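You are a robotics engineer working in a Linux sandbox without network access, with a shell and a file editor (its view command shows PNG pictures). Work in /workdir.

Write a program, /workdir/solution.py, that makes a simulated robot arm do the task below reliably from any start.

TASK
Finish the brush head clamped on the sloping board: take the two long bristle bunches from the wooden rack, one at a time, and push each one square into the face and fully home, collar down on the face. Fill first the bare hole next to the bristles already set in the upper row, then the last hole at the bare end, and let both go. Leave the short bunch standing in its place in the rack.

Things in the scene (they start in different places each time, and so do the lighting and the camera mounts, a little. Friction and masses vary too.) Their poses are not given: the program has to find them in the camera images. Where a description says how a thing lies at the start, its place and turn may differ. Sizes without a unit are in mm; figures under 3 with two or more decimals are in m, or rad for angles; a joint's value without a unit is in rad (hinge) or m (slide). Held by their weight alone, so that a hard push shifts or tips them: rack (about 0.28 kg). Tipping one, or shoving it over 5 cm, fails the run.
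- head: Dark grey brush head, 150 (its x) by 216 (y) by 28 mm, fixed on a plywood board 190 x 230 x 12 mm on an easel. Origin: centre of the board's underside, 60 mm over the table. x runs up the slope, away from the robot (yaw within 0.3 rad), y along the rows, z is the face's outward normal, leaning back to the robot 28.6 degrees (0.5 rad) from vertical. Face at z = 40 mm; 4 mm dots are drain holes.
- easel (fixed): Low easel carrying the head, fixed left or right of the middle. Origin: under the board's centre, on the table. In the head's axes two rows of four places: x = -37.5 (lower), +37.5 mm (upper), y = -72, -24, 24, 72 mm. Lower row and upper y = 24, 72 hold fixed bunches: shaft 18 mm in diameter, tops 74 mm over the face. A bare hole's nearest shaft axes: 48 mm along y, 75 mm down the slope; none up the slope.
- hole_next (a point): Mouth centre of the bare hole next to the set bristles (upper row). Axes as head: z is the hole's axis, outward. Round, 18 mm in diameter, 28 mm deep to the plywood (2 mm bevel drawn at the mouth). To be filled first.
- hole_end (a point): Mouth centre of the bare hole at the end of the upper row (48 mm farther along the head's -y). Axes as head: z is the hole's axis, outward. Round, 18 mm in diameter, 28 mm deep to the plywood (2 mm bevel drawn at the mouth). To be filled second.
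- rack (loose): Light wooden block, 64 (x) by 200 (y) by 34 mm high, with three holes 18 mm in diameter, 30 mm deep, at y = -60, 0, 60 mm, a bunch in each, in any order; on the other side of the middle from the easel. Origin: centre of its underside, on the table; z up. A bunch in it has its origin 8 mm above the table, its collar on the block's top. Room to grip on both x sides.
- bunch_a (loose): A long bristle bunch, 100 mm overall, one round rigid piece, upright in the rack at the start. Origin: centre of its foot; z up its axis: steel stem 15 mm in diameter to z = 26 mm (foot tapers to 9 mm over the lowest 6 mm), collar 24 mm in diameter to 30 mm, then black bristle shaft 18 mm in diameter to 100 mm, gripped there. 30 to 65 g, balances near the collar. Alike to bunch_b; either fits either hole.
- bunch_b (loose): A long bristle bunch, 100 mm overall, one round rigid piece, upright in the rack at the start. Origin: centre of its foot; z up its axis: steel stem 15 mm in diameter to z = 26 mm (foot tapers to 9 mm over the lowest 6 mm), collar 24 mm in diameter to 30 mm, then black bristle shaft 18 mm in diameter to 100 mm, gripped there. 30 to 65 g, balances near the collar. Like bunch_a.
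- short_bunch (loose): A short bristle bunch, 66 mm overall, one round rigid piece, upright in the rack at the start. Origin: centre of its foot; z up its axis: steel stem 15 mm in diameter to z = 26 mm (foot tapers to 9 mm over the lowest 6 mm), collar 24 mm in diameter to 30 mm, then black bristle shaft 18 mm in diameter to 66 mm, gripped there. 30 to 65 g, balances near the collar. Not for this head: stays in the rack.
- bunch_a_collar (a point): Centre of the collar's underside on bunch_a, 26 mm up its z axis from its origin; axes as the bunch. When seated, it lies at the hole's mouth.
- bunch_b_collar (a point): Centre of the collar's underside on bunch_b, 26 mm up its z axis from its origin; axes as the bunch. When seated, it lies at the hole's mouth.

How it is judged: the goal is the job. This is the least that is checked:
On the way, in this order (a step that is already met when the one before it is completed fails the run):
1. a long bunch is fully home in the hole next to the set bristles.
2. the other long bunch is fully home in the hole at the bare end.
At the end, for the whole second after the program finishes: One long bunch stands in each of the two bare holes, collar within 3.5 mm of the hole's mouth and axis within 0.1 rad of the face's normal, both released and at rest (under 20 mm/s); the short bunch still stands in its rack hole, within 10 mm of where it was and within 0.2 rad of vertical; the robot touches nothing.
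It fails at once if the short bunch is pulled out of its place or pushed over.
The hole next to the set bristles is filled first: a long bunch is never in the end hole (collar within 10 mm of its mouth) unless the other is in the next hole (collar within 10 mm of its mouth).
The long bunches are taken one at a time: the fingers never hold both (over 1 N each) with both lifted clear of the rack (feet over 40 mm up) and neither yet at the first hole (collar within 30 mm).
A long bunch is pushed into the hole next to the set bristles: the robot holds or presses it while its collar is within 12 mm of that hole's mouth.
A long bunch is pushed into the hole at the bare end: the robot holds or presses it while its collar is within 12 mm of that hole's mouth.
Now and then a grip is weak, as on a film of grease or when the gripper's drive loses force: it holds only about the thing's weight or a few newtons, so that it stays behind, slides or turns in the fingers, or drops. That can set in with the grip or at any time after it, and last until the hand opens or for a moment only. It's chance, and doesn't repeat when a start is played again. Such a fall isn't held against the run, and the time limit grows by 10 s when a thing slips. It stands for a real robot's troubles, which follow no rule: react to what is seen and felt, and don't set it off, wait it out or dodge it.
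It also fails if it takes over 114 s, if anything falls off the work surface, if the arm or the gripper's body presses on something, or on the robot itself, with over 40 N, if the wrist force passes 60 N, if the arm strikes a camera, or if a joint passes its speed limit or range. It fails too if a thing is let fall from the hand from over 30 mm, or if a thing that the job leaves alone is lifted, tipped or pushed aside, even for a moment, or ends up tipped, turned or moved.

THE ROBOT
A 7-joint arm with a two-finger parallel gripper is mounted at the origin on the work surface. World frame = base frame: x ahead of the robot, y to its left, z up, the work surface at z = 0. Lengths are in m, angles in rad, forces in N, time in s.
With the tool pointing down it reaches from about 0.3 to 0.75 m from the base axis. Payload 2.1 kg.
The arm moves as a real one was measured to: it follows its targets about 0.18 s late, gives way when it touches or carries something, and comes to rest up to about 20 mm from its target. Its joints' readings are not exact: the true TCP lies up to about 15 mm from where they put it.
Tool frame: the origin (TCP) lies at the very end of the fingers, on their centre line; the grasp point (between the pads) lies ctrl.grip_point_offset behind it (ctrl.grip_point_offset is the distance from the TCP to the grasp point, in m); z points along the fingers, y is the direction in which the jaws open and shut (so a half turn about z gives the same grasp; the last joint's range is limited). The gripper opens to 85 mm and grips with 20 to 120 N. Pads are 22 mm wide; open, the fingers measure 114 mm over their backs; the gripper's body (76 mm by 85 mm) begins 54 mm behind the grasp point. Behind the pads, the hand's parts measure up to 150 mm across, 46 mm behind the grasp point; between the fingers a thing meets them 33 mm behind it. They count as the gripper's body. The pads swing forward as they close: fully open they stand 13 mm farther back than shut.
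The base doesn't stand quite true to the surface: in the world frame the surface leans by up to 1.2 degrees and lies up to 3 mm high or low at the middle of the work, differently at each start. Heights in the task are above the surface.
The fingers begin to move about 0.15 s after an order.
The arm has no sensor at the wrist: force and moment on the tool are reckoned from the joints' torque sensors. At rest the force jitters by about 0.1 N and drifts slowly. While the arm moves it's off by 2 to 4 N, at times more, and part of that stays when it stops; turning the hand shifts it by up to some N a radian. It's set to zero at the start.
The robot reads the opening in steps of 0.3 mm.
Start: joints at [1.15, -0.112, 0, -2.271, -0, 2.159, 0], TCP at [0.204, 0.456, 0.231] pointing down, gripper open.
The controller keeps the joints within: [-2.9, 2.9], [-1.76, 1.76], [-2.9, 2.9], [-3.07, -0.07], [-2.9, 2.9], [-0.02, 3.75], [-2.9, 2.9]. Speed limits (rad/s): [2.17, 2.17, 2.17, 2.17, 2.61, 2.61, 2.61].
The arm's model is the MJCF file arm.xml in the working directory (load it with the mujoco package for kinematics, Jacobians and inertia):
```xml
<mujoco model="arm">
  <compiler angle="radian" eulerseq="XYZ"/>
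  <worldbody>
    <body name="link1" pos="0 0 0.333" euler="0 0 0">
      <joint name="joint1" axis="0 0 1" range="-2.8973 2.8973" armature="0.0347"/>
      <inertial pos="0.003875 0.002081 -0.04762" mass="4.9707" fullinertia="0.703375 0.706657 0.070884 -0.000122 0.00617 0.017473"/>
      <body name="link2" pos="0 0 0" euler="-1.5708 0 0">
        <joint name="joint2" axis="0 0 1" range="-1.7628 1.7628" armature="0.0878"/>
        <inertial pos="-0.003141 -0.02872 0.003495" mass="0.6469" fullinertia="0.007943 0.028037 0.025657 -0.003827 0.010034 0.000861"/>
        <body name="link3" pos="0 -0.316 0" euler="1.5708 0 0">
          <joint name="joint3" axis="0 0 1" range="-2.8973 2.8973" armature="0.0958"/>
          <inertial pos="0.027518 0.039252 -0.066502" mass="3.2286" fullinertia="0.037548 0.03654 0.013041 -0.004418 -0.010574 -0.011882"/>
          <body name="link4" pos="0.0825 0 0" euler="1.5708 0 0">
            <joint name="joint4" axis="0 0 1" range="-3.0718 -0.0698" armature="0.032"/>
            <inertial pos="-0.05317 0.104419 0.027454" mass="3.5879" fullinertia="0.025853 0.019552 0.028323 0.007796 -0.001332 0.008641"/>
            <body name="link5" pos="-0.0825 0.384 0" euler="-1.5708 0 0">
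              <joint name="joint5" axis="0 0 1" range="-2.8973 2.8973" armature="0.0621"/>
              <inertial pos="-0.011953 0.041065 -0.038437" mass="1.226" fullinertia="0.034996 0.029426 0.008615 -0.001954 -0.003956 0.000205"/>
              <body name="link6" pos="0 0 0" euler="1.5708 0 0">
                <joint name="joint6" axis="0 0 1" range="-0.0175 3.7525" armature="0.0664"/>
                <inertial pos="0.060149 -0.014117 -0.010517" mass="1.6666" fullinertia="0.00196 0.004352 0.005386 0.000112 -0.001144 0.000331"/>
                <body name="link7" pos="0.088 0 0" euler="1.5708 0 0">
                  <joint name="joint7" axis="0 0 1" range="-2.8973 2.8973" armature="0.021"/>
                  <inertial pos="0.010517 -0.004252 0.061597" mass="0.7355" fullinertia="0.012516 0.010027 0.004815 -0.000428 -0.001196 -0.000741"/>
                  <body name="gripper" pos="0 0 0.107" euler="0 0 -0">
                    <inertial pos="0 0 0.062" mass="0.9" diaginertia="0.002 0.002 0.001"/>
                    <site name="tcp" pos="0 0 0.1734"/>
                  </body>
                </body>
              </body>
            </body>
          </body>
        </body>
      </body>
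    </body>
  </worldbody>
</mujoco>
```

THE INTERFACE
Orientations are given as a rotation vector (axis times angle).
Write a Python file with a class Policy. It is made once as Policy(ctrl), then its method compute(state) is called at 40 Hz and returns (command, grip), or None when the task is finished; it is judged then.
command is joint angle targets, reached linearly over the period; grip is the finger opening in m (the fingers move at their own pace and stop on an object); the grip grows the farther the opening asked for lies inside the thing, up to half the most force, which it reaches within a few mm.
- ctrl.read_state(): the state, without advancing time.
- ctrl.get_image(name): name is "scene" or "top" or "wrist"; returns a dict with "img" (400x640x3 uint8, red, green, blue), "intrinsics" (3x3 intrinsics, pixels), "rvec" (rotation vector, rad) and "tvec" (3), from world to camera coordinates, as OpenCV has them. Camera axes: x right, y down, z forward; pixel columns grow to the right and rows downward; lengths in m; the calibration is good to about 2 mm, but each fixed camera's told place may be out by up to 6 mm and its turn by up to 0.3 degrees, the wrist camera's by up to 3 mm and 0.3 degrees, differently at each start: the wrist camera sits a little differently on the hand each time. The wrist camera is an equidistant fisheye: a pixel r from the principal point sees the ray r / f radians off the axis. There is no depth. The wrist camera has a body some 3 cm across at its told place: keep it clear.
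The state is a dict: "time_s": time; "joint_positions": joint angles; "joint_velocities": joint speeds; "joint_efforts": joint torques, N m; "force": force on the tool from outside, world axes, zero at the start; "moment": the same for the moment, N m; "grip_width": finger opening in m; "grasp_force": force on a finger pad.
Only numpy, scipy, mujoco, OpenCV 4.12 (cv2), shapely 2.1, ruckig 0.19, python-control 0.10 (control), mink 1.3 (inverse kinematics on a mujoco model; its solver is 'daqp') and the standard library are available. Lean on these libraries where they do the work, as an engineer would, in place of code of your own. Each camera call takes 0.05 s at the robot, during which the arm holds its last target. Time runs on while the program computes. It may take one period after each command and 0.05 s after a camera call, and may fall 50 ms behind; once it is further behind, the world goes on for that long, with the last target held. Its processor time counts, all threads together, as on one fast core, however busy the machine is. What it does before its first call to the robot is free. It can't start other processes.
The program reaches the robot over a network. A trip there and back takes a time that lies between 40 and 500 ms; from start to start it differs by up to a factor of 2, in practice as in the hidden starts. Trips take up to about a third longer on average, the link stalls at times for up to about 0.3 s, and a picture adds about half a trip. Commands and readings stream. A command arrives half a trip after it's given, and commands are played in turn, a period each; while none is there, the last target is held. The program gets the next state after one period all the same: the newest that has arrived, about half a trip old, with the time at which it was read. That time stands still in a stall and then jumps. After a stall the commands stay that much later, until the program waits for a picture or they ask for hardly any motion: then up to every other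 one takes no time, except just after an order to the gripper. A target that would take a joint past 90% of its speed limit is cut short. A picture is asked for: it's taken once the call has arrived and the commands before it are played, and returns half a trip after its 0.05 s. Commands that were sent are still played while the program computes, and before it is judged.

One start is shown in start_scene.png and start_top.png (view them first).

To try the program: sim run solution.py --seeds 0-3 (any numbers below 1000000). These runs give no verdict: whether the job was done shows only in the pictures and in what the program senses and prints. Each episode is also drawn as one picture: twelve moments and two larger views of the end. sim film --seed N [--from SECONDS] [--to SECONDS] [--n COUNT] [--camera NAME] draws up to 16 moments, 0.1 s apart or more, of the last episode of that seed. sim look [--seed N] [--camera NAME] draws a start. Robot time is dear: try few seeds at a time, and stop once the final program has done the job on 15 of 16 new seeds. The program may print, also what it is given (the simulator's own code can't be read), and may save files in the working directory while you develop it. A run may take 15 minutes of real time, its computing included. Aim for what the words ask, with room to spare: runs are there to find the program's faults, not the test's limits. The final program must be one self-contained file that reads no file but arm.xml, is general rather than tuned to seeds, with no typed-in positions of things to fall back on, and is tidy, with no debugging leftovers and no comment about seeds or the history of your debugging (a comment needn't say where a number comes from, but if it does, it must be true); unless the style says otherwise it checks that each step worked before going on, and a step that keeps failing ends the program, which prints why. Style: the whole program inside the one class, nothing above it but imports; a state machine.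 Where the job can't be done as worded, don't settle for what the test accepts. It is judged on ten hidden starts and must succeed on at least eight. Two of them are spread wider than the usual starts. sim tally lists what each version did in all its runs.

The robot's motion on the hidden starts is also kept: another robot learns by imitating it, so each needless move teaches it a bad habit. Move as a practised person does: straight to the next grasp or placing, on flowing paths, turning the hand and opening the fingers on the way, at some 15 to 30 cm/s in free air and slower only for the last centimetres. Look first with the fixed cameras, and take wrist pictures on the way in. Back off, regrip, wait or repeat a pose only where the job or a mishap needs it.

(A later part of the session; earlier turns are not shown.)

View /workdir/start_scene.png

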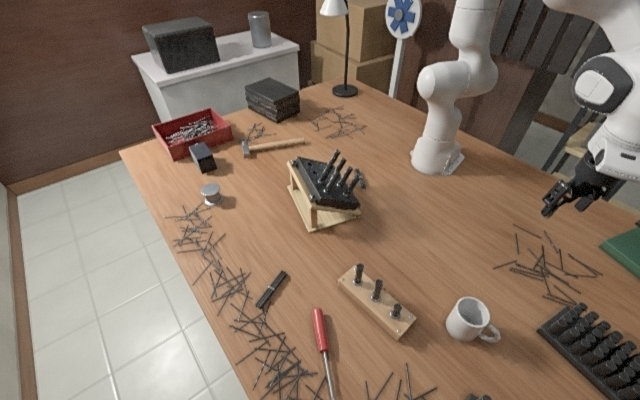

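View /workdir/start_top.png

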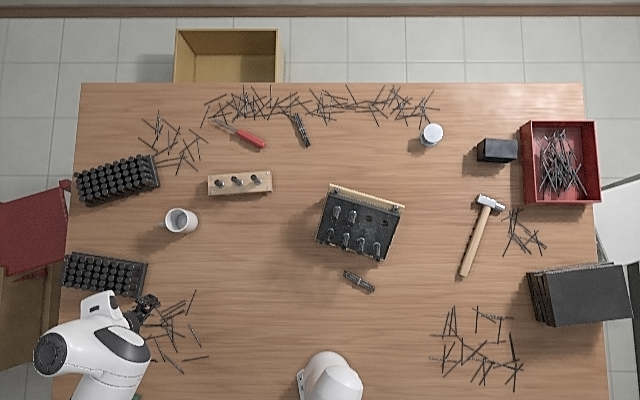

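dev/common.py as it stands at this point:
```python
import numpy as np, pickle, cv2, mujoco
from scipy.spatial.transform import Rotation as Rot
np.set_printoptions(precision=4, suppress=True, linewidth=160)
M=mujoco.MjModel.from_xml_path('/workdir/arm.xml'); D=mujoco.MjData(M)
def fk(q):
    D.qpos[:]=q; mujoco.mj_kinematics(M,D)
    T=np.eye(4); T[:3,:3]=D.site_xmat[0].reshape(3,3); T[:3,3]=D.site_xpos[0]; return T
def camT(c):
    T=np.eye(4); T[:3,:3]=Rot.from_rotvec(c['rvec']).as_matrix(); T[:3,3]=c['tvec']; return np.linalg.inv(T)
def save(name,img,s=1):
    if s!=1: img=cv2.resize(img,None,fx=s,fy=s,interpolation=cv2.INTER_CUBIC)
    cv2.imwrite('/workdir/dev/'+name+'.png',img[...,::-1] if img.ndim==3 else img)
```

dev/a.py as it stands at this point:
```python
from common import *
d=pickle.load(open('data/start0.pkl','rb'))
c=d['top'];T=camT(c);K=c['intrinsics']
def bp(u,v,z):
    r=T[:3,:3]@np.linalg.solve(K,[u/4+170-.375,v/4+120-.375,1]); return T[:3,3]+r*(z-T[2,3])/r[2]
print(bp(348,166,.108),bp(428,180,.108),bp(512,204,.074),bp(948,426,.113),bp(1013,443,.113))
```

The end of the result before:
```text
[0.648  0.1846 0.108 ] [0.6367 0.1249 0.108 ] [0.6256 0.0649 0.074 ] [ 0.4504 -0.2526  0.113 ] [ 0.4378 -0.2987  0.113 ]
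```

```bash
cd /workdir; cat > dev/probe1.py <<'E'
import numpy as np, pickle, mujoco
from scipy.spatial.transform import Rotation as Rot
class Policy:
    def __init__(s, ctrl):
        s.M=mujoco.MjModel.from_xml_path('arm.xml'); s.D=mujoco.MjData(s.M)
        s.c=ctrl; s.log=[]; s.pics=[]; s.g=s.run(); s.grip=.085
    def fk(s,q):
        s.D.qpos[:]=q; mujoco.mj_kinematics(s.M,s.D); mujoco.mj_comPos(s.M,s.D)
        J=np.zeros((6,7)); mujoco.mj_jacSite(s.M,s.D,J[:3],J[3:],0)
        return s.D.site_xpos[0].copy(), s.D.site_xmat[0].reshape(3,3).copy(), J
    def ik(s,p,R,q):
        q=q.copy()
        for i in range(30):
            a,B,J=s.fk(q); e=np.r_[p-a,Rot.from_matrix(R@B.T).as_rotvec()]
            Jp=np.linalg.pinv(J); n=np.zeros(7); n[2]=-q[2]
            d=Jp@e+(np.eye(7)-Jp@J)@n*.5; q+=d*min(1,.3/np.abs(d).max())
        return q
    def move(s,p,R,T):
        q0=s.q.copy(); q1=s.ik(np.array(p),R,q0); n=int(T*40)
        for i in range(1,n+1):
            u=i/n; s.q=q0+(q1-q0)*u**3*(10-15*u+6*u*u); yield
    def wait(s,T):
        for i in range(int(T*40)): yield
    def pic(s,n='wrist'):
        t=s.st['time_s']; im=s.c.get_image(n); s.pics.append((n,len(s.log),im,s.c.read_state()))
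    def run(s):
        s.q=s.st['joint_positions'].copy()
        def Rt(yaw,t): return Rot.from_euler('ZY',[yaw,-t]).as_matrix()@np.array([[0,1,0],[1,0,0],[0,0,-1.]])
        R=Rt(-.19,0); b=np.array([.648,.1846,.108])
        s.grip=.05
        yield from s.move(b+[0,0,.09],R,2.2); s.pic()
        yield from s.wait(.8); s.pic()
        yield from s.move(b+[0,0,.035],R,.8); yield from s.wait(.8); s.pic()
        for d in ([.004,0,0],[.012,0,0],[0,0,0],[0,.004,0],[0,.012,0],[0,0,0],[0,0,.004],[0,0,.012]):
            yield from s.move(b+[0,0,.035]+d,R,.2); yield from s.wait(.5)
        s.grip=0.018
        yield from s.move(b+[0,0,.14],R,.9); s.pic()
        R=Rt(-.27,.5); h=np.array([.4504,-.2526,.113]); n=-R[:,2]
        yield from s.move(h+n*.17,R,2.2); yield from s.wait(.6); s.pic()
        yield from s.move(h+n*.11,R,.8); yield from s.wait(.6); s.pic()
        p=h+n*.11
        for d in ([.02,0,0],[0,0,0],[0,-.02,0],[0,0,0]):
            yield from s.move(p+d,R,1.); yield from s.wait(.3)
        s.pic()
    def compute(s, st):
        s.st=st
        try: next(s.g)
        except StopIteration:
            pickle.dump((s.log,s.pics),open('/workdir/dev/data/p1.pkl','wb')); return None
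        s.log.append((st,s.q.copy(),s.grip))
        return s.q,s.grip
E
sim run dev/probe1.py --seeds 0; cd dev; cat > a.py <<'E'
from common import *
log,pics=pickle.load(open('data/p1.pkl','rb'))
ims=[p[2]['img'] for p in pics]
save('m',np.vstack([np.hstack(ims[0:2]),np.hstack(ims[2:4]),np.hstack(ims[4:6])]))
for n,i,im,st in pics:
    print(i,log[i-1][0]['time_s'],st['time_s'],log[min(i+1,len(log)-1)][0]['time_s'], (np.linalg.inv(fk(st['joint_positions']))@camT(im))[:3,3])
try:
    import matplotlib; print('mpl')
except Exception as e: print(e)
E
python a.py
```

View /workdir/dev/m.png

```text
seed 0: ran (25.51 s)
  peaks (forces smoothed over 0.04 s; joint_speed as a share of its limit): {'wrist_N': 1.48, 'joint_speed': 0.51}
seed 0 drawn, picture: /workdir/pics/film_3_0.png
1 run
88 2.0333 2.5333 2.5583 [-0.0671  0.0192 -0.1431]
120 3.375 3.8667 3.8917 [-0.0679  0.022  -0.1429]
184 5.45 5.9083 5.9333 [-0.0679  0.022  -0.1429]
444 12.3917 13.0583 13.0833 [-0.0675  0.0227 -0.1358]
556 15.8167 16.325 16.35 [-0.0679  0.022  -0.1429]
612 17.675 18.2417 18.2667 [-0.0679  0.022  -0.1429]
820 23.425 24.025 23.425 [-0.0679  0.0219 -0.1429]
mpl
```

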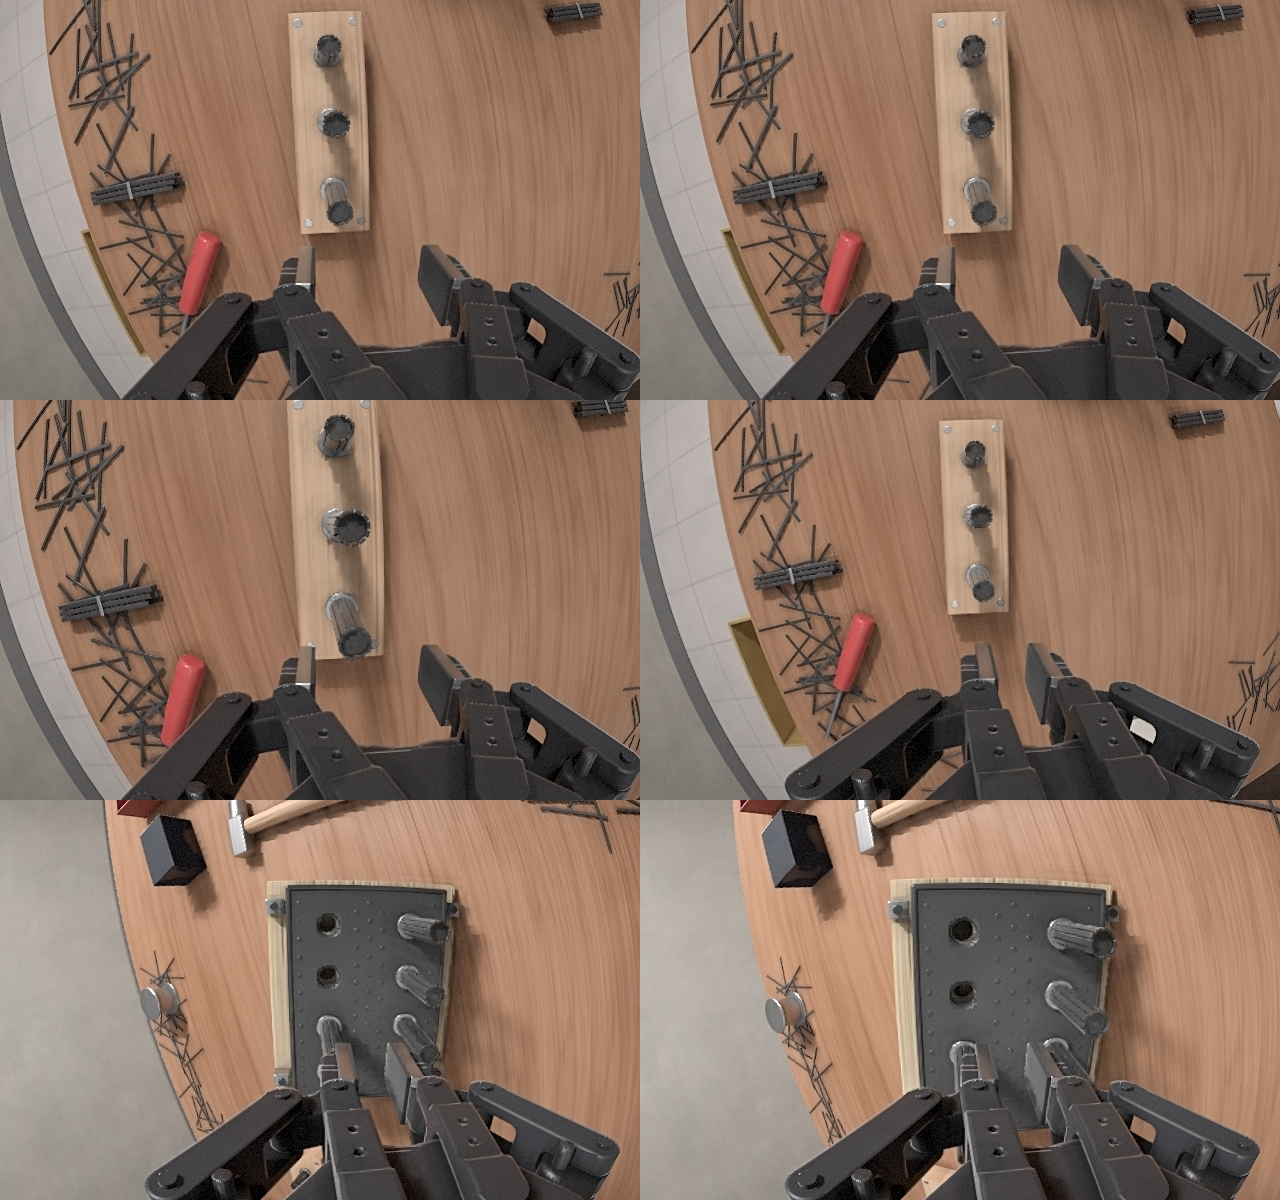

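```bash
cd /workdir/dev; cat > a.py <<'E'
from common import *
import matplotlib; matplotlib.use('Agg'); import matplotlib.pyplot as plt
log,pics=pickle.load(open('data/p1.pkl','rb'))
t=np.array([l[0]['time_s'] for l in log]); q=np.array([l[0]['joint_positions'] for l in log]); c=np.array([l[1] for l in log])
F=np.array([l[0]['force'] for l in log])
P=np.array([fk(x)[:3,3] for x in q]); C=np.array([fk(x)[:3,3] for x in c])
f,a=plt.subplots(5,1,figsize=(18,16))
a[0].plot(t,(P-C)*1e3); a[0].set_ylim(-25,25)
a[1].plot(t,q-c); a[1].set_ylim(-.04,.04); a[1].legend(range(1,8))
a[2].plot(t,F)
m=(t>5)&(t<12); a[3].plot(t[m],(P[m]-C[184])*1e3); a[3].set_prop_cycle(None); a[3].plot(t[m],(C[m]-C[184])*1e3,'--')
m=(t>17); a[4].plot(t[m],(P[m]-C[612])*1e3); a[4].set_prop_cycle(None); a[4].plot(t[m],(C[m]-C[612])*1e3,'--')
for x in a: x.grid()
plt.tight_layout(); plt.savefig('m.png',dpi=80)
save('n',np.hstack([pics[2][2]['img'][0:300,240:480],pics[5][2]['img'][60:360,240:500]]),3)
E
python a.py
```

View /workdir/dev/m.png

View /workdir/dev/n.png

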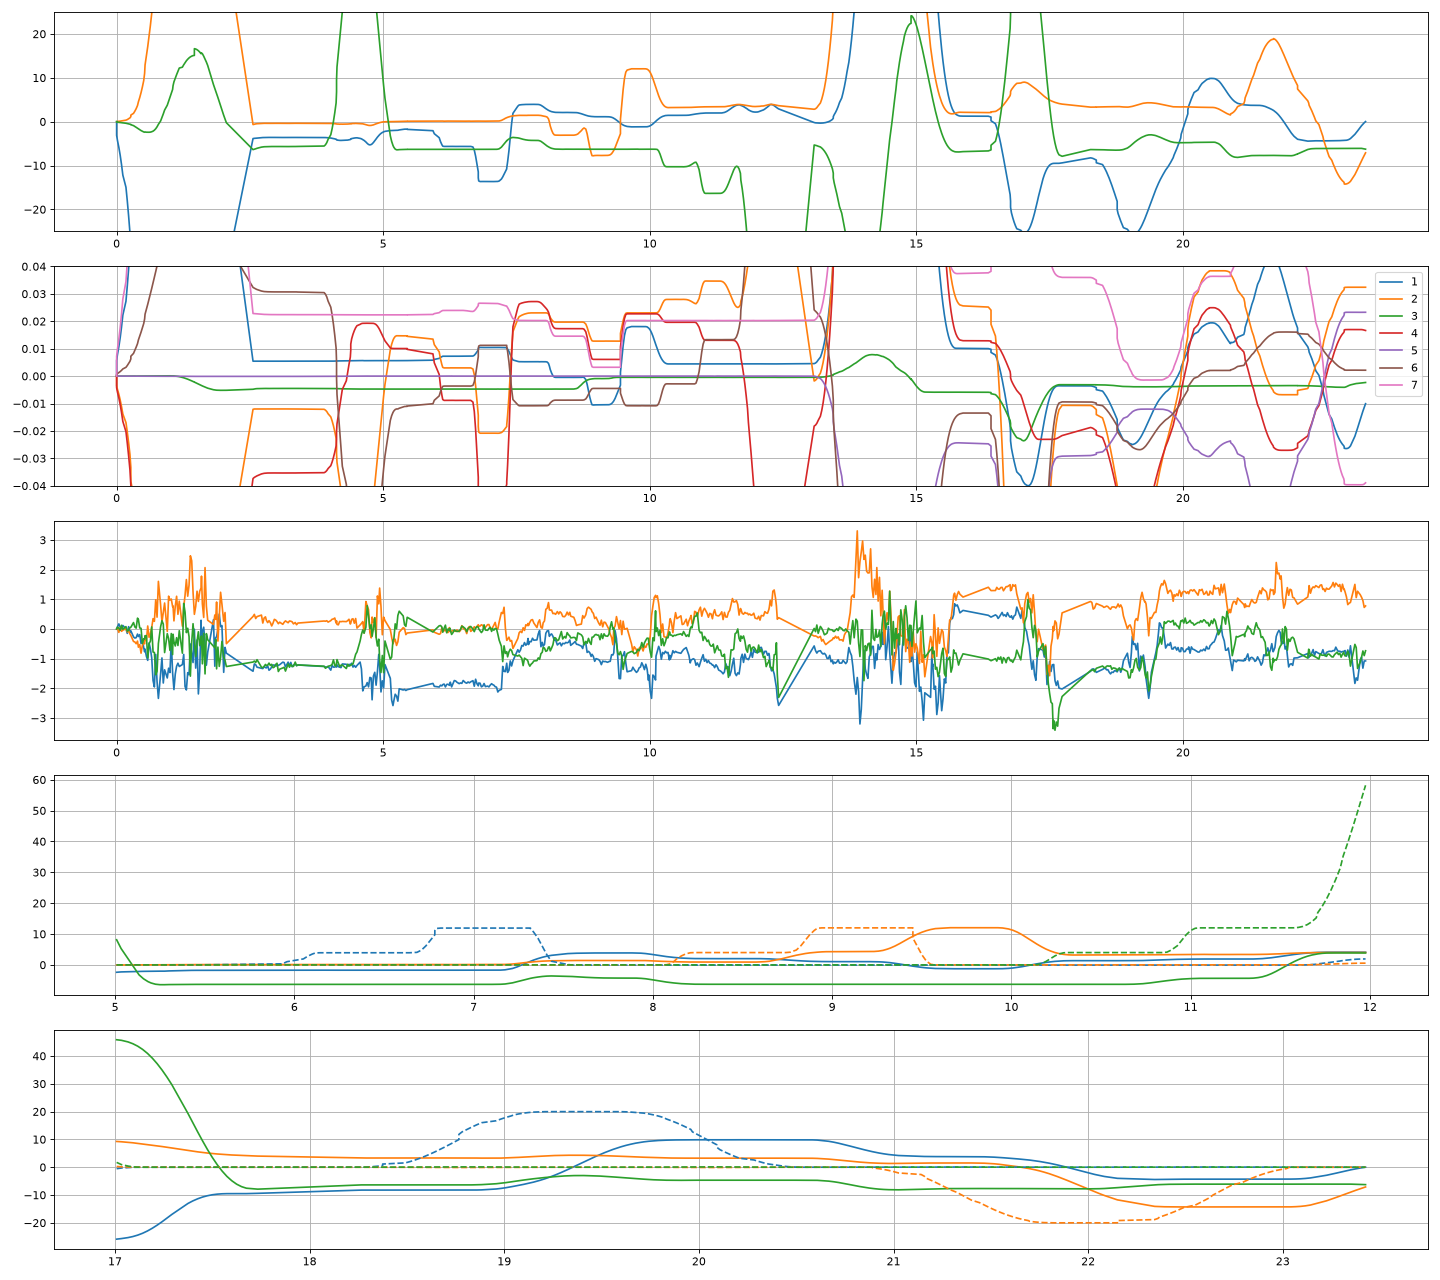

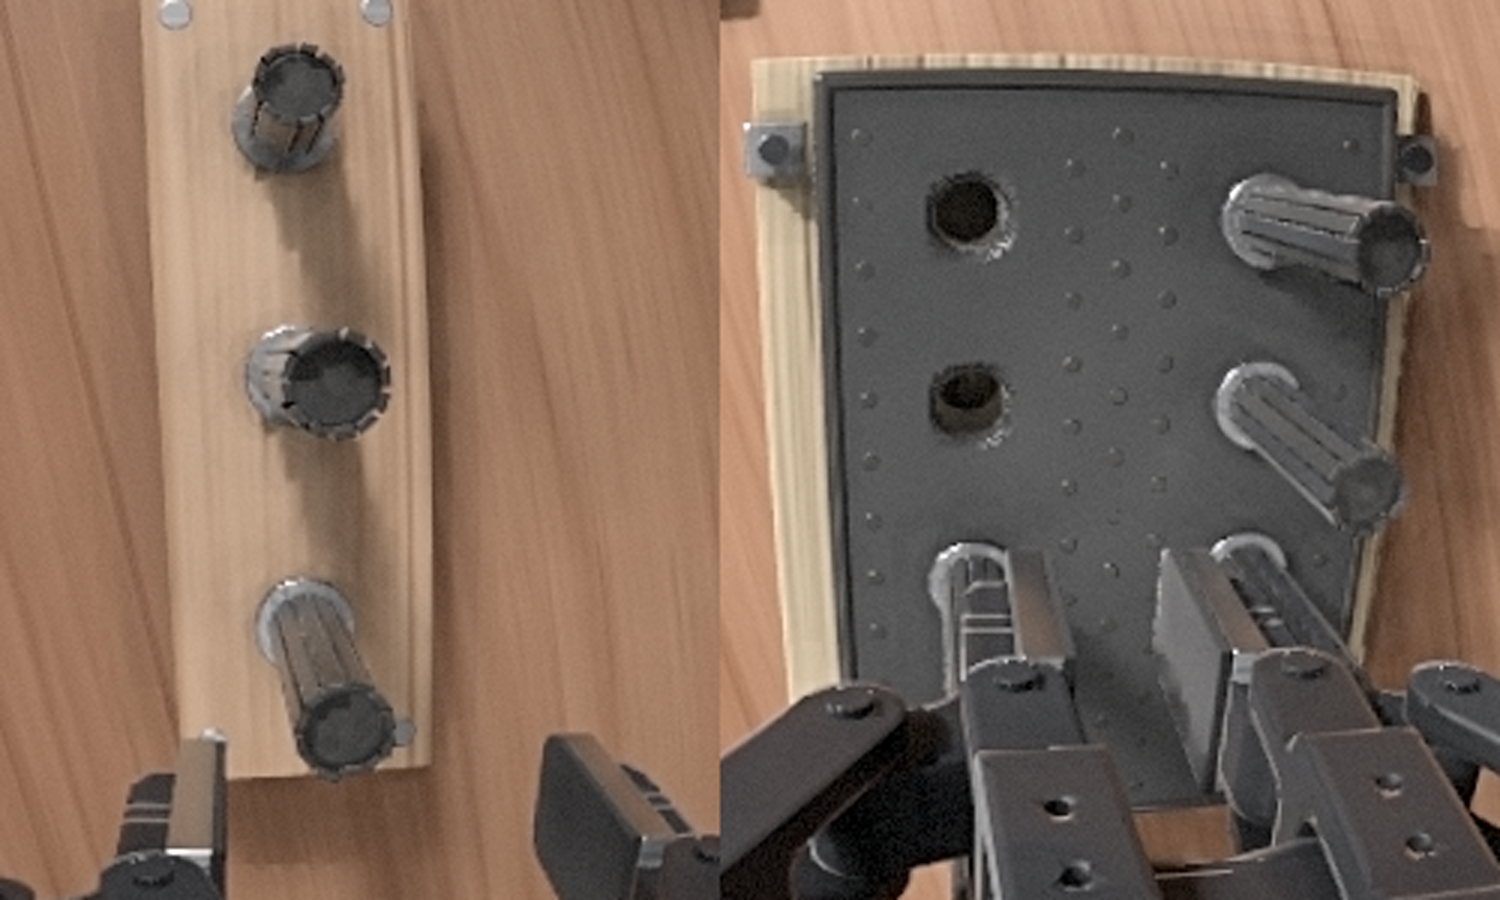

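```bash
cd /workdir/dev; cat > a.py <<'E'
from common import *
import matplotlib; matplotlib.use('Agg'); import matplotlib.pyplot as plt
log,pics=pickle.load(open('data/p1.pkl','rb'))
t=np.array([l[0]['time_s'] for l in log]); q=np.array([l[0]['joint_positions'] for l in log]); c=np.array([l[1] for l in log])
v=np.array([l[0]['joint_velocities'] for l in log]);tau=np.array([l[0]['joint_efforts'] for l in log])
G=[]
for x in q:
    D.qpos[:]=x; D.qvel[:]=0; mujoco.mj_forward(M,D); G.append(D.qfrc_bias.copy())
G=np.array(G)
f,a=plt.subplots(8,1,figsize=(18,18))
for j in range(7):
    a[j].plot(t,tau[:,j]-G[:,j]); a[j].plot(t,np.clip(v[:,j]*10,-1,1)); a[j].grid()
a[7].plot(t,t-np.arange(len(t))*.025)
plt.tight_layout(); plt.savefig('m.png',dpi=75)
print(t[:40]); print(np.array([l[0]['grip_width'] for l in log])[:60])
E
python a.py
```

View /workdir/dev/m.png

```text
[0.     0.     0.     0.     0.     0.     0.     0.     0.0167 0.0417 0.0667 0.0917 0.1167 0.175  0.2    0.225  0.25   0.2667 0.2667 0.3167 0.3417 0.3667
 0.3917 0.4083 0.4333 0.4583 0.4833 0.5083 0.525  0.5333 0.5583 0.5833 0.6083 0.6333 0.6583 0.6833 0.7083 0.7333 0.7583 0.7833]
[0.0855 0.0855 0.0855 0.0855 0.0855 0.0855 0.0855 0.0855 0.0855 0.0855 0.0855 0.0855 0.0855 0.0855 0.0855 0.0855 0.0855 0.0855 0.0855 0.0855 0.085  0.0821
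 0.0789 0.0766 0.0731 0.0696 0.0662 0.0627 0.0604 0.059  0.0555 0.0517 0.0503 0.05   0.05   0.05   0.05   0.05   0.05   0.05   0.05   0.05   0.05   0.05
 0.05   0.05   0.05   0.05   0.05   0.05   0.05   0.05   0.05   0.05   0.05   0.05   0.05   0.05   0.05   0.05  ]
```

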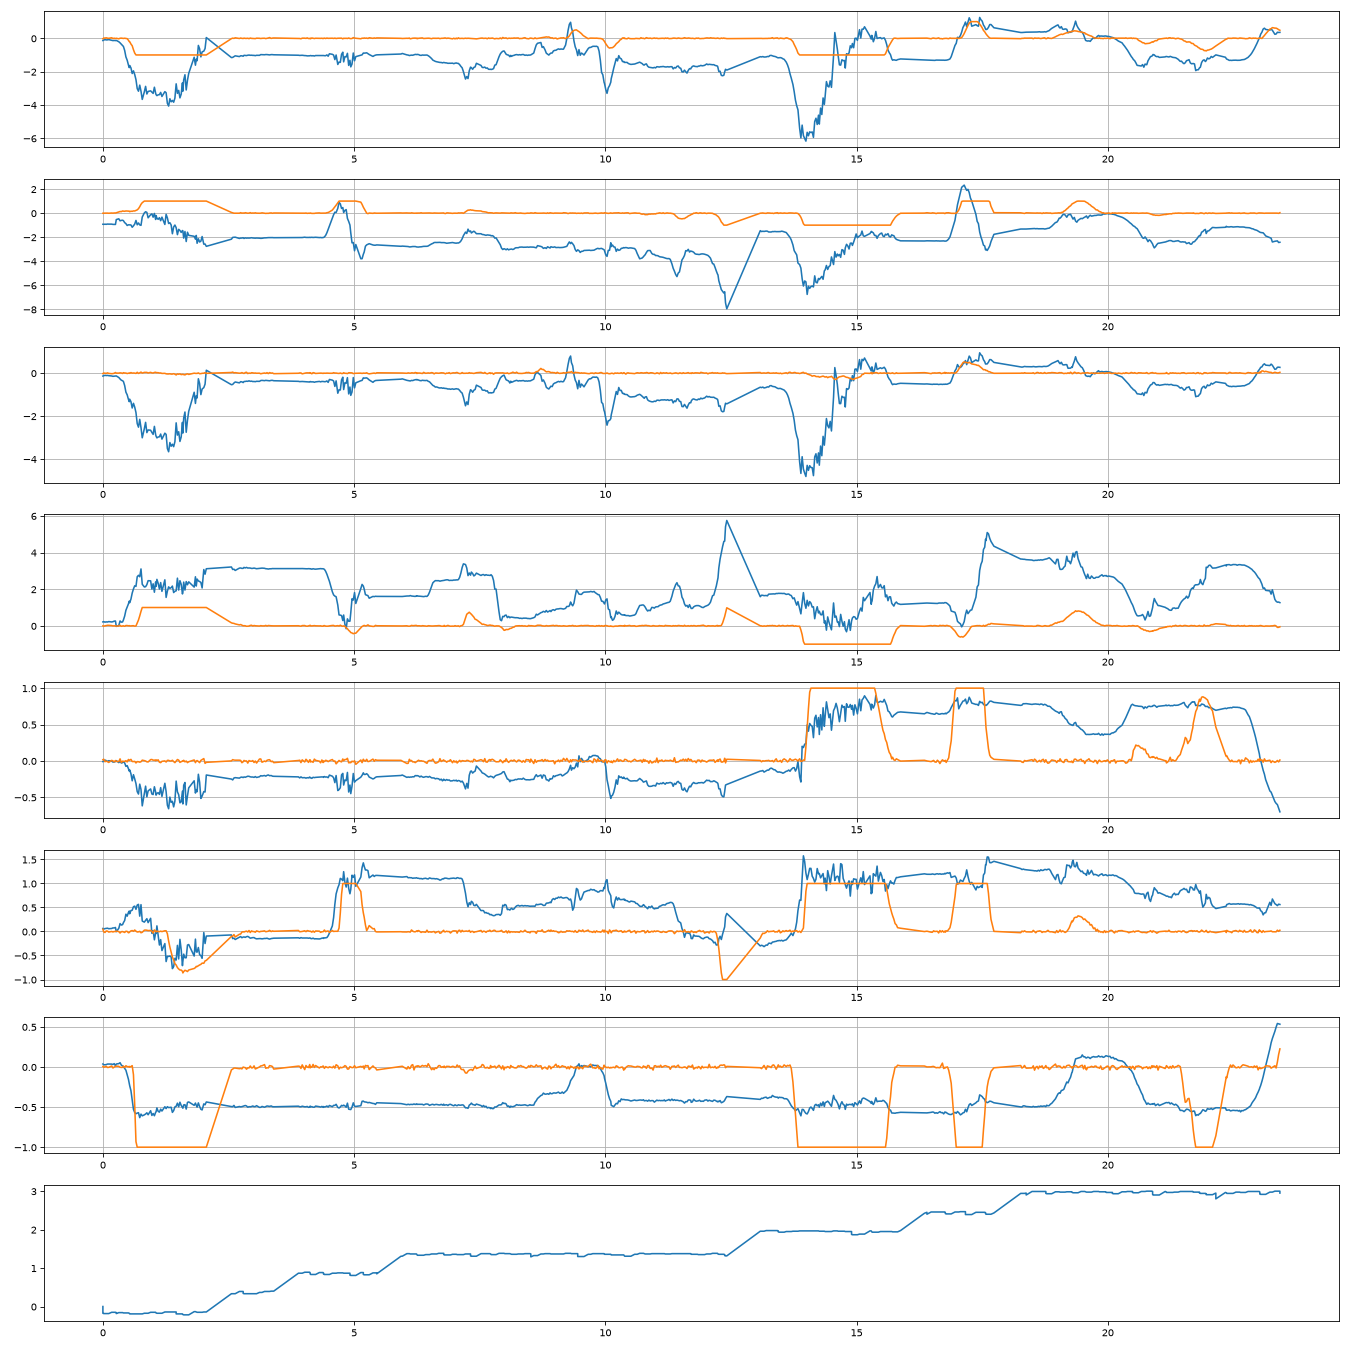

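```bash
cd /workdir/dev; cat >> common.py <<'E'
def jac(q):
    D.qpos[:]=q; D.qvel[:]=0; mujoco.mj_forward(M,D)
    J=np.zeros((6,7)); mujoco.mj_jacSite(M,D,J[:3],J[3:],0); return J
E
cat > a.py <<'E'
from common import *
from scipy.optimize import least_squares
log,pics=pickle.load(open('data/p1.pkl','rb'))
t=np.array([l[0]['time_s'] for l in log]); q=np.array([l[0]['joint_positions'] for l in log]); c=np.array([l[1] for l in log])
v=np.array([l[0]['joint_velocities'] for l in log]);tau=np.array([l[0]['joint_efforts'] for l in log])
# delay scan with all samples
N=len(t)
Js=[];G=[];Z=[]
for x,w in zip(q,v):
    Js.append(jac(x)); G.append(D.qfrc_bias.copy()); Z.append(D.site_xmat[0].reshape(3,3)[:,2].copy())
Js=np.array(Js);G=np.array(G);Z=np.array(Z)
def Jat(off):
    J=Js.copy(); r=-off*Z
    J[:,:3]+=np.cross(Js[:,3:].transpose(0,2,1),r[:,None]).transpose(0,2,1); return J
for lag in (14,16,18,20):
  m=np.array([i for i in range(30,N) if np.abs(c[i-lag-6]-c[i-lag+6]).max()<.002 and np.abs(v[i]).max()<.03]) if lag>6 else 0
  def res(p):
    J=Jat(p[9])[m]; e=c[m-lag]-q[m]
    Kx=np.r_[[p[7]]*3,[p[8]]*3]
    pr=p[:7]*e+np.einsum('nij,ni->nj',J,Kx*np.einsum('nij,nj->ni',J,e))
    pr+=Jat(p[11])[m][:,2]*p[10]
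    return (pr+p[12:19]-(tau-G)[m]).ravel()
  r=least_squares(res,np.r_[40,30,50,25,35,25,10,400,15,.17,0,.1,np.zeros(7)],loss='soft_l1',f_scale=.1)
  print(lag,len(m),r.x,r.fun.reshape(-1,7).std(0))
E
python a.py
```

```text
14 174 [ 27.8849  26.9822  81.3052  31.3399  36.9596  29.7619   9.1203 330.0975   3.2655   0.0719   1.3782   0.1482  -0.7545  -0.0301  -0.6464   0.105   -0.1617
   0.2306  -0.1713] [0.3234 0.2282 0.2132 0.2344 0.0659 0.1229 0.0779]
16 192 [ 33.8592  25.3814  72.1156  29.9644  36.7913  30.0401  10.1506 379.2344   5.0522   0.091    1.1015   0.1577  -0.6978  -0.0304  -0.598    0.1048  -0.1394
   0.2273  -0.1108] [0.306  0.2346 0.2093 0.2356 0.0665 0.1214 0.0691]
18 210 [ 39.3144  24.038   60.5888  29.1667  36.7313  29.9412  10.7626 410.6855   6.6877   0.1014   0.9606   0.1913  -0.6533  -0.0069  -0.5463   0.0892  -0.119
   0.2198  -0.0652] [0.291  0.233  0.2019 0.2331 0.0657 0.1193 0.061 ]
20 227 [ 41.9007  22.9909  53.2512  28.5879  36.6584  29.7445  11.1517 432.6471   8.0112   0.1077   0.8638   0.2166  -0.633    0.0132  -0.5156   0.0779  -0.1025
   0.2121  -0.0323] [0.2781 0.2313 0.1947 0.2258 0.065  0.1182 0.0542]
```

```bash
cd /workdir/dev; cat > a.py <<'E'
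from common import *
from scipy.optimize import least_squares
import matplotlib; matplotlib.use('Agg'); import matplotlib.pyplot as plt
log,pics=pickle.load(open('data/p1.pkl','rb'))
g=lambda k:np.array([l[0][k] for l in log])
t=g('time_s'); q=g('joint_positions'); c=np.array([l[1] for l in log]); v=g('joint_velocities');tau=g('joint_efforts');W=np.c_[g('force'),g('moment')]
N=len(t)
Js=[];G=[];Z=[]
for x,w in zip(q,v):
    Js.append(jac(x)); G.append(D.qfrc_bias.copy()); Z.append(D.site_xmat[0].reshape(3,3)[:,2].copy())
Js=np.array(Js);G=np.array(G);Z=np.array(Z)
def Jat(off):
    J=Js.copy(); r=-off*Z
    J[:,:3]+=np.cross(Js[:,3:].transpose(0,2,1),r[:,None]).transpose(0,2,1); return J
JW=np.einsum('nij,ni->nj',Js,W)
for lag in (18,20,22):
  m=np.array([i for i in range(30,N-1) if np.abs(c[i-lag-4]-c[i-lag+4]).max()<.001 and np.abs(v[i]).max()<.02])
  def res(p):
    J=Jat(p[9])[m]; e=c[m-lag]-q[m]
    Kx=np.r_[[p[7]]*3,[p[8]]*3]
    pr=p[:7]*e+np.einsum('nij,ni->nj',J,Kx*np.einsum('nij,nj->ni',J,e))
    pr+=Jat(p[11])[m][:,2]*p[10]+p[19]*JW[m]+p[20]*G[m]
    return (pr+p[12:19]-(tau-G)[m]).ravel()
  r=least_squares(res,np.r_[40,30,50,25,35,25,10,400,15,.17,0,.1,np.zeros(9)],loss='soft_l1',f_scale=.05)
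  print(lag,len(m),r.x,r.fun.reshape(-1,7).std(0))
f,a=plt.subplots(7,1,figsize=(18,16))
for j in range(7):
    a[j].plot(t,tau[:,j]-G[:,j]+JW[:,j]); a[j].plot(t,np.clip(v[:,j]*10,-1,1)); a[j].plot(t[m],r.fun.reshape(-1,7)[:,j],'.'); a[j].grid()
plt.tight_layout(); plt.savefig('m.png',dpi=75)
E
python a.py
```

View /workdir/dev/m.png

```text
18 225 [   41.6307    29.1642    64.5169    26.1993    32.9693    27.0062     9.8659   374.3527     9.9183     0.164     -0.0001 -8889.5423    -0.4635     0.3058
    -0.3422    -0.2575    -0.0391    -0.08      -0.0499    -0.7379     0.0123] [0.2189 0.1276 0.1045 0.0812 0.0267 0.0465 0.0388]
20 245 [   40.8921    28.8346    63.3966    25.9803    33.0513    26.8735     9.9877   384.9359    10.3439     0.1662    -0.0001 -9140.5866    -0.4623     0.3266
    -0.3327    -0.2767    -0.0359    -0.0881    -0.0384    -0.7399     0.0118] [0.2159 0.119  0.0957 0.0731 0.0261 0.0441 0.0369]
22 263 [   42.7783    28.656     62.9681    25.8686    33.0747    26.5535    10.137    389.6516    10.6223     0.1684    -0.0001 -8857.0264    -0.4449     0.3438
    -0.3261    -0.2916    -0.0341    -0.0965    -0.0293    -0.7448     0.0117] [0.24   0.1268 0.1209 0.09   0.0271 0.0437 0.0349]
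```

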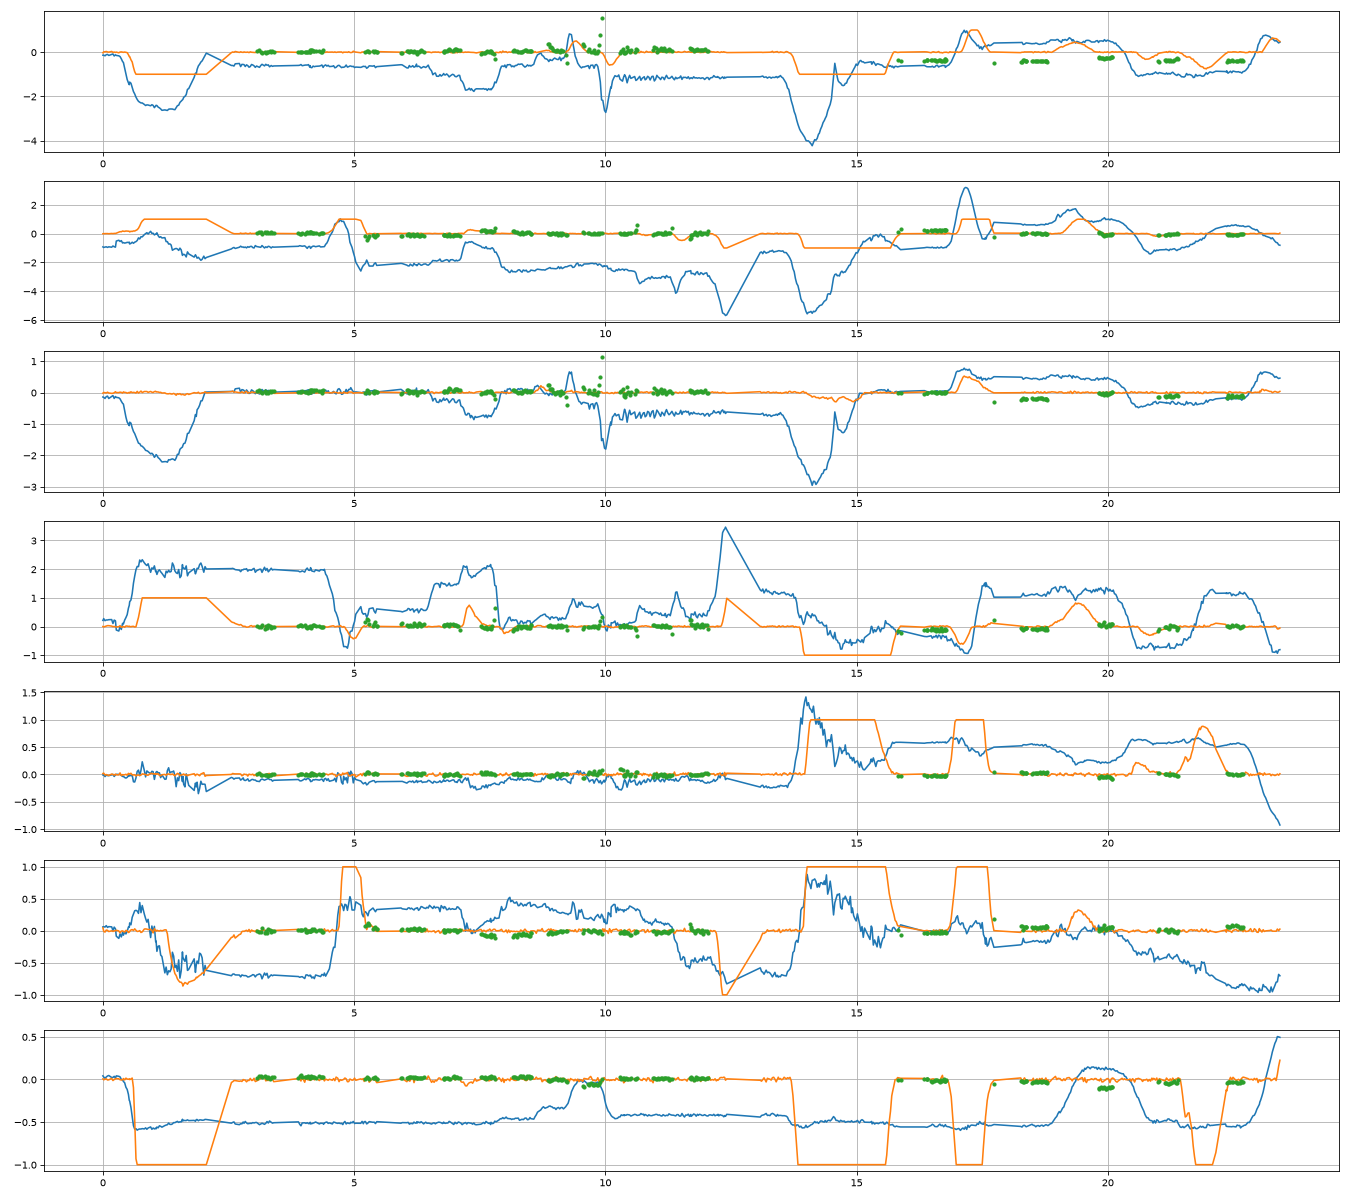

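```bash
cd /workdir/dev; cat > fitdyn.py <<'E'
from common import *
import sys
from scipy.optimize import least_squares
import matplotlib; matplotlib.use('Agg'); import matplotlib.pyplot as plt
log,pics=pickle.load(open('data/p1.pkl','rb'))
g=lambda k:np.array([l[0][k] for l in log])
t=g('time_s'); q=g('joint_positions'); c=np.array([l[1] for l in log]); v=g('joint_velocities')
N=len(t); k=np.arange(N)
b=[0]+[p[1] for p in pics]
off=np.zeros(N)
for i in range(len(b)-1): off[b[i]:b[i+1]]=np.percentile((t-k*.025)[b[i]+8:b[i+1]],90)
tc=k*.025+off
Kq=np.array([40,30,50,25,35,25,10.]);Dq=np.array([4,6,5,5,3,2,1.]);Kx=np.array([400]*3+[15]*3);Dx=np.array([37]*3+[2]*3)
def JF(x):
    J=jac(x); z=D.site_xmat[0].reshape(3,3)[:,2]; J[:3]+=np.cross(J[3:].T,-.1734*z).T; return J
from scipy.signal import savgol_filter
tt=np.arange(0,t[-1],.025); u,iu=np.unique(t,return_index=True)
I=lambda T,X,Y:np.array([np.interp(T,X,Y[:,j]) for j in range(7)]).T
Q=I(tt,u,q[iu]); V=savgol_filter(Q,7,3,deriv=1,delta=.025,axis=0); A=savgol_filter(Q,9,3,deriv=2,delta=.025,axis=0)
ok=np.array([np.abs(u-x).min()<.03 for x in tt]); ok=np.convolve(~ok,np.ones(9),'same')==0
f,a=plt.subplots(7,1,figsize=(18,16))
for dl in (.34,.38):
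  X=np.c_[tc,tc+.0249].ravel()+dl; Y=np.stack([np.r_[c[:1],c[:-1]],c],1).reshape(-1,7)
  C=I(tt,X,Y); d=[]
  for i in range(len(tt)):
    J=JF(Q[i]); Ma=np.zeros(7); mujoco.mj_mulM(M,D,Ma,A[i])
    d.append((np.diag(Kq)+J.T@(Kx[:,None]*J))@(C[i]-Q[i])-(np.diag(Dq)+J.T@(Dx[:,None]*J))@V[i]-Ma)
  d=np.array(d); d[~ok]=np.nan
  for j in range(7): a[j].plot(tt,d[:,j])
for j in range(7): a[j].plot(tt,np.clip(V[:,j]*20,-1,1),'k',lw=.5); a[j].set_ylim(-3.5,3.5) if j<4 else a[j].set_ylim(-1.5,1.5); a[j].grid()
plt.tight_layout(); plt.savefig('m.png',dpi=80)
E
python fitdyn.py
```

View /workdir/dev/m.png

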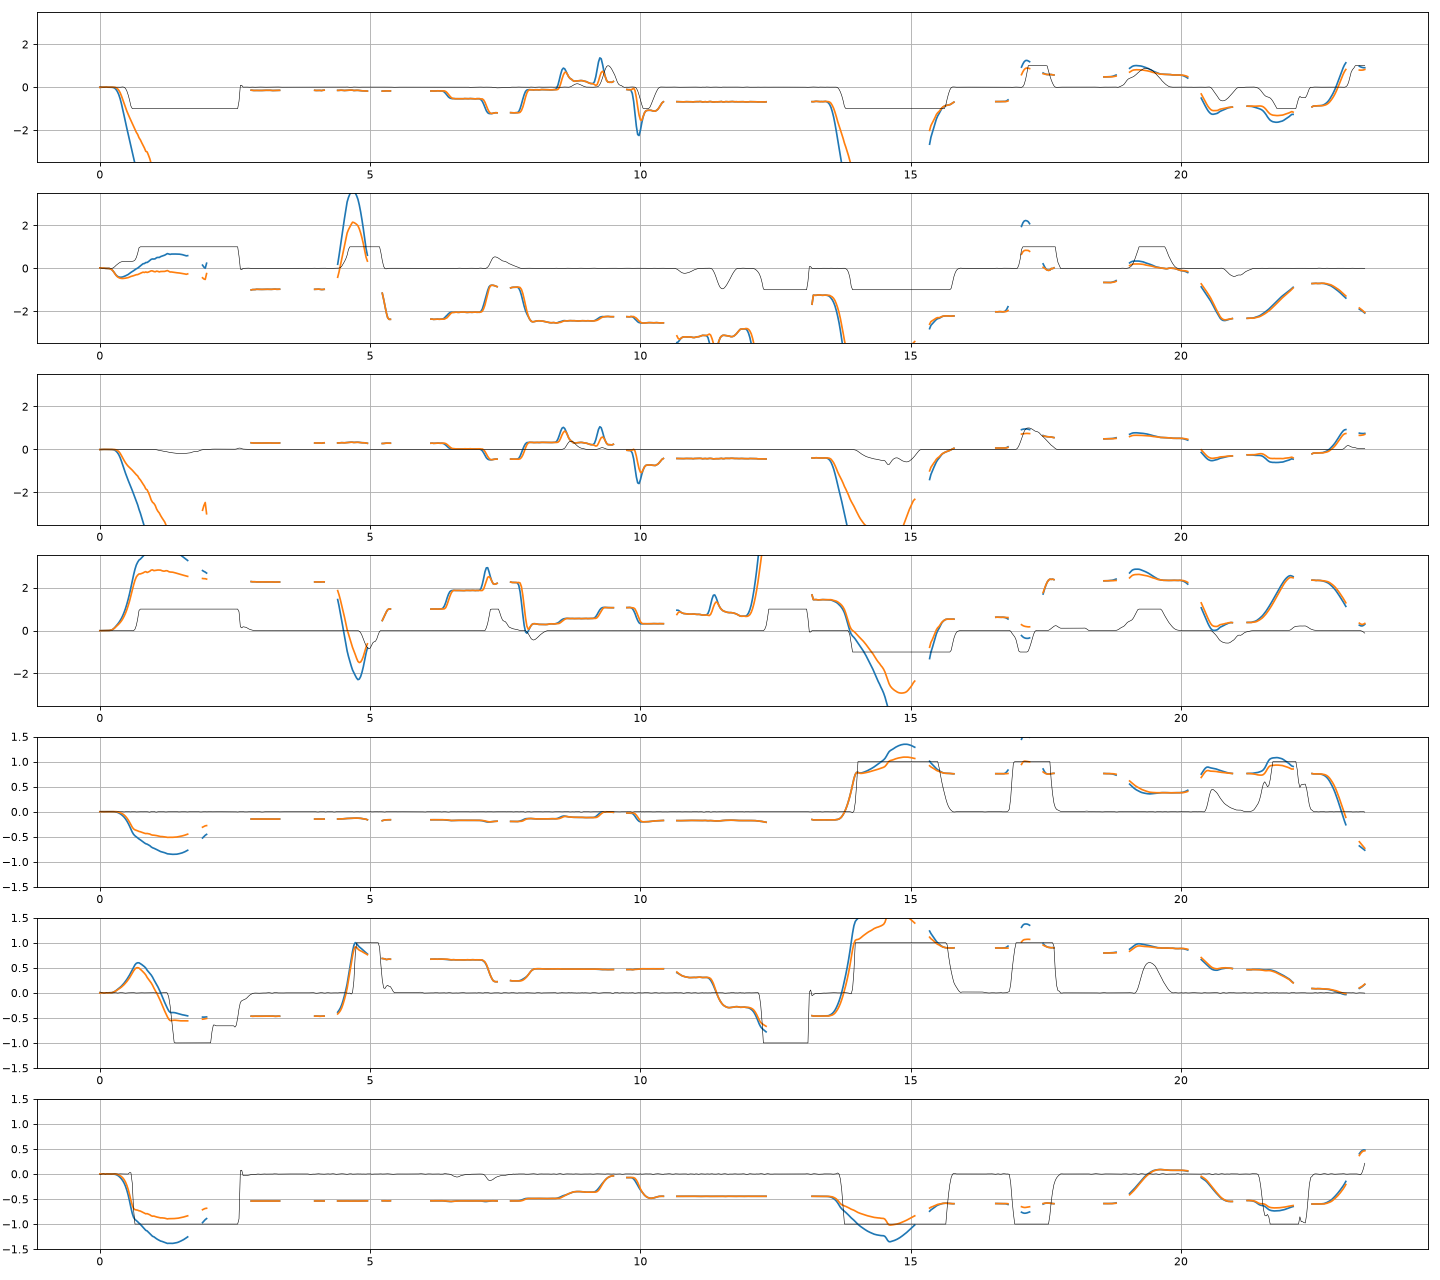

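```bash
cd /workdir/dev; cat > a.py <<'E'
from common import *
log,pics=pickle.load(open('data/p1.pkl','rb'))
rows=[]
ims=[cv2.imread(f'looks/top_{s}.png')[100:320,150:500,::-1] for s in (1,15,22)]+[pics[2][2]['img'][40:260,170:520],pics[5][2]['img'][60:280,170:520]]
for im in ims:
    f=im.astype(np.float32); R,G,B=f[...,0],f[...,1],f[...,2]; L=f.mean(2)
    ch=[R,128+600*(G-.5*(R+B))/(L+20),40+300*(R-B)/(L+20)]
    rows.append(np.hstack([im]+[np.repeat(np.clip(c,0,255).astype(np.uint8)[...,None],3,2) for c in ch]))
save('m',np.vstack(rows))
E
python a.py
```

View /workdir/dev/m.png

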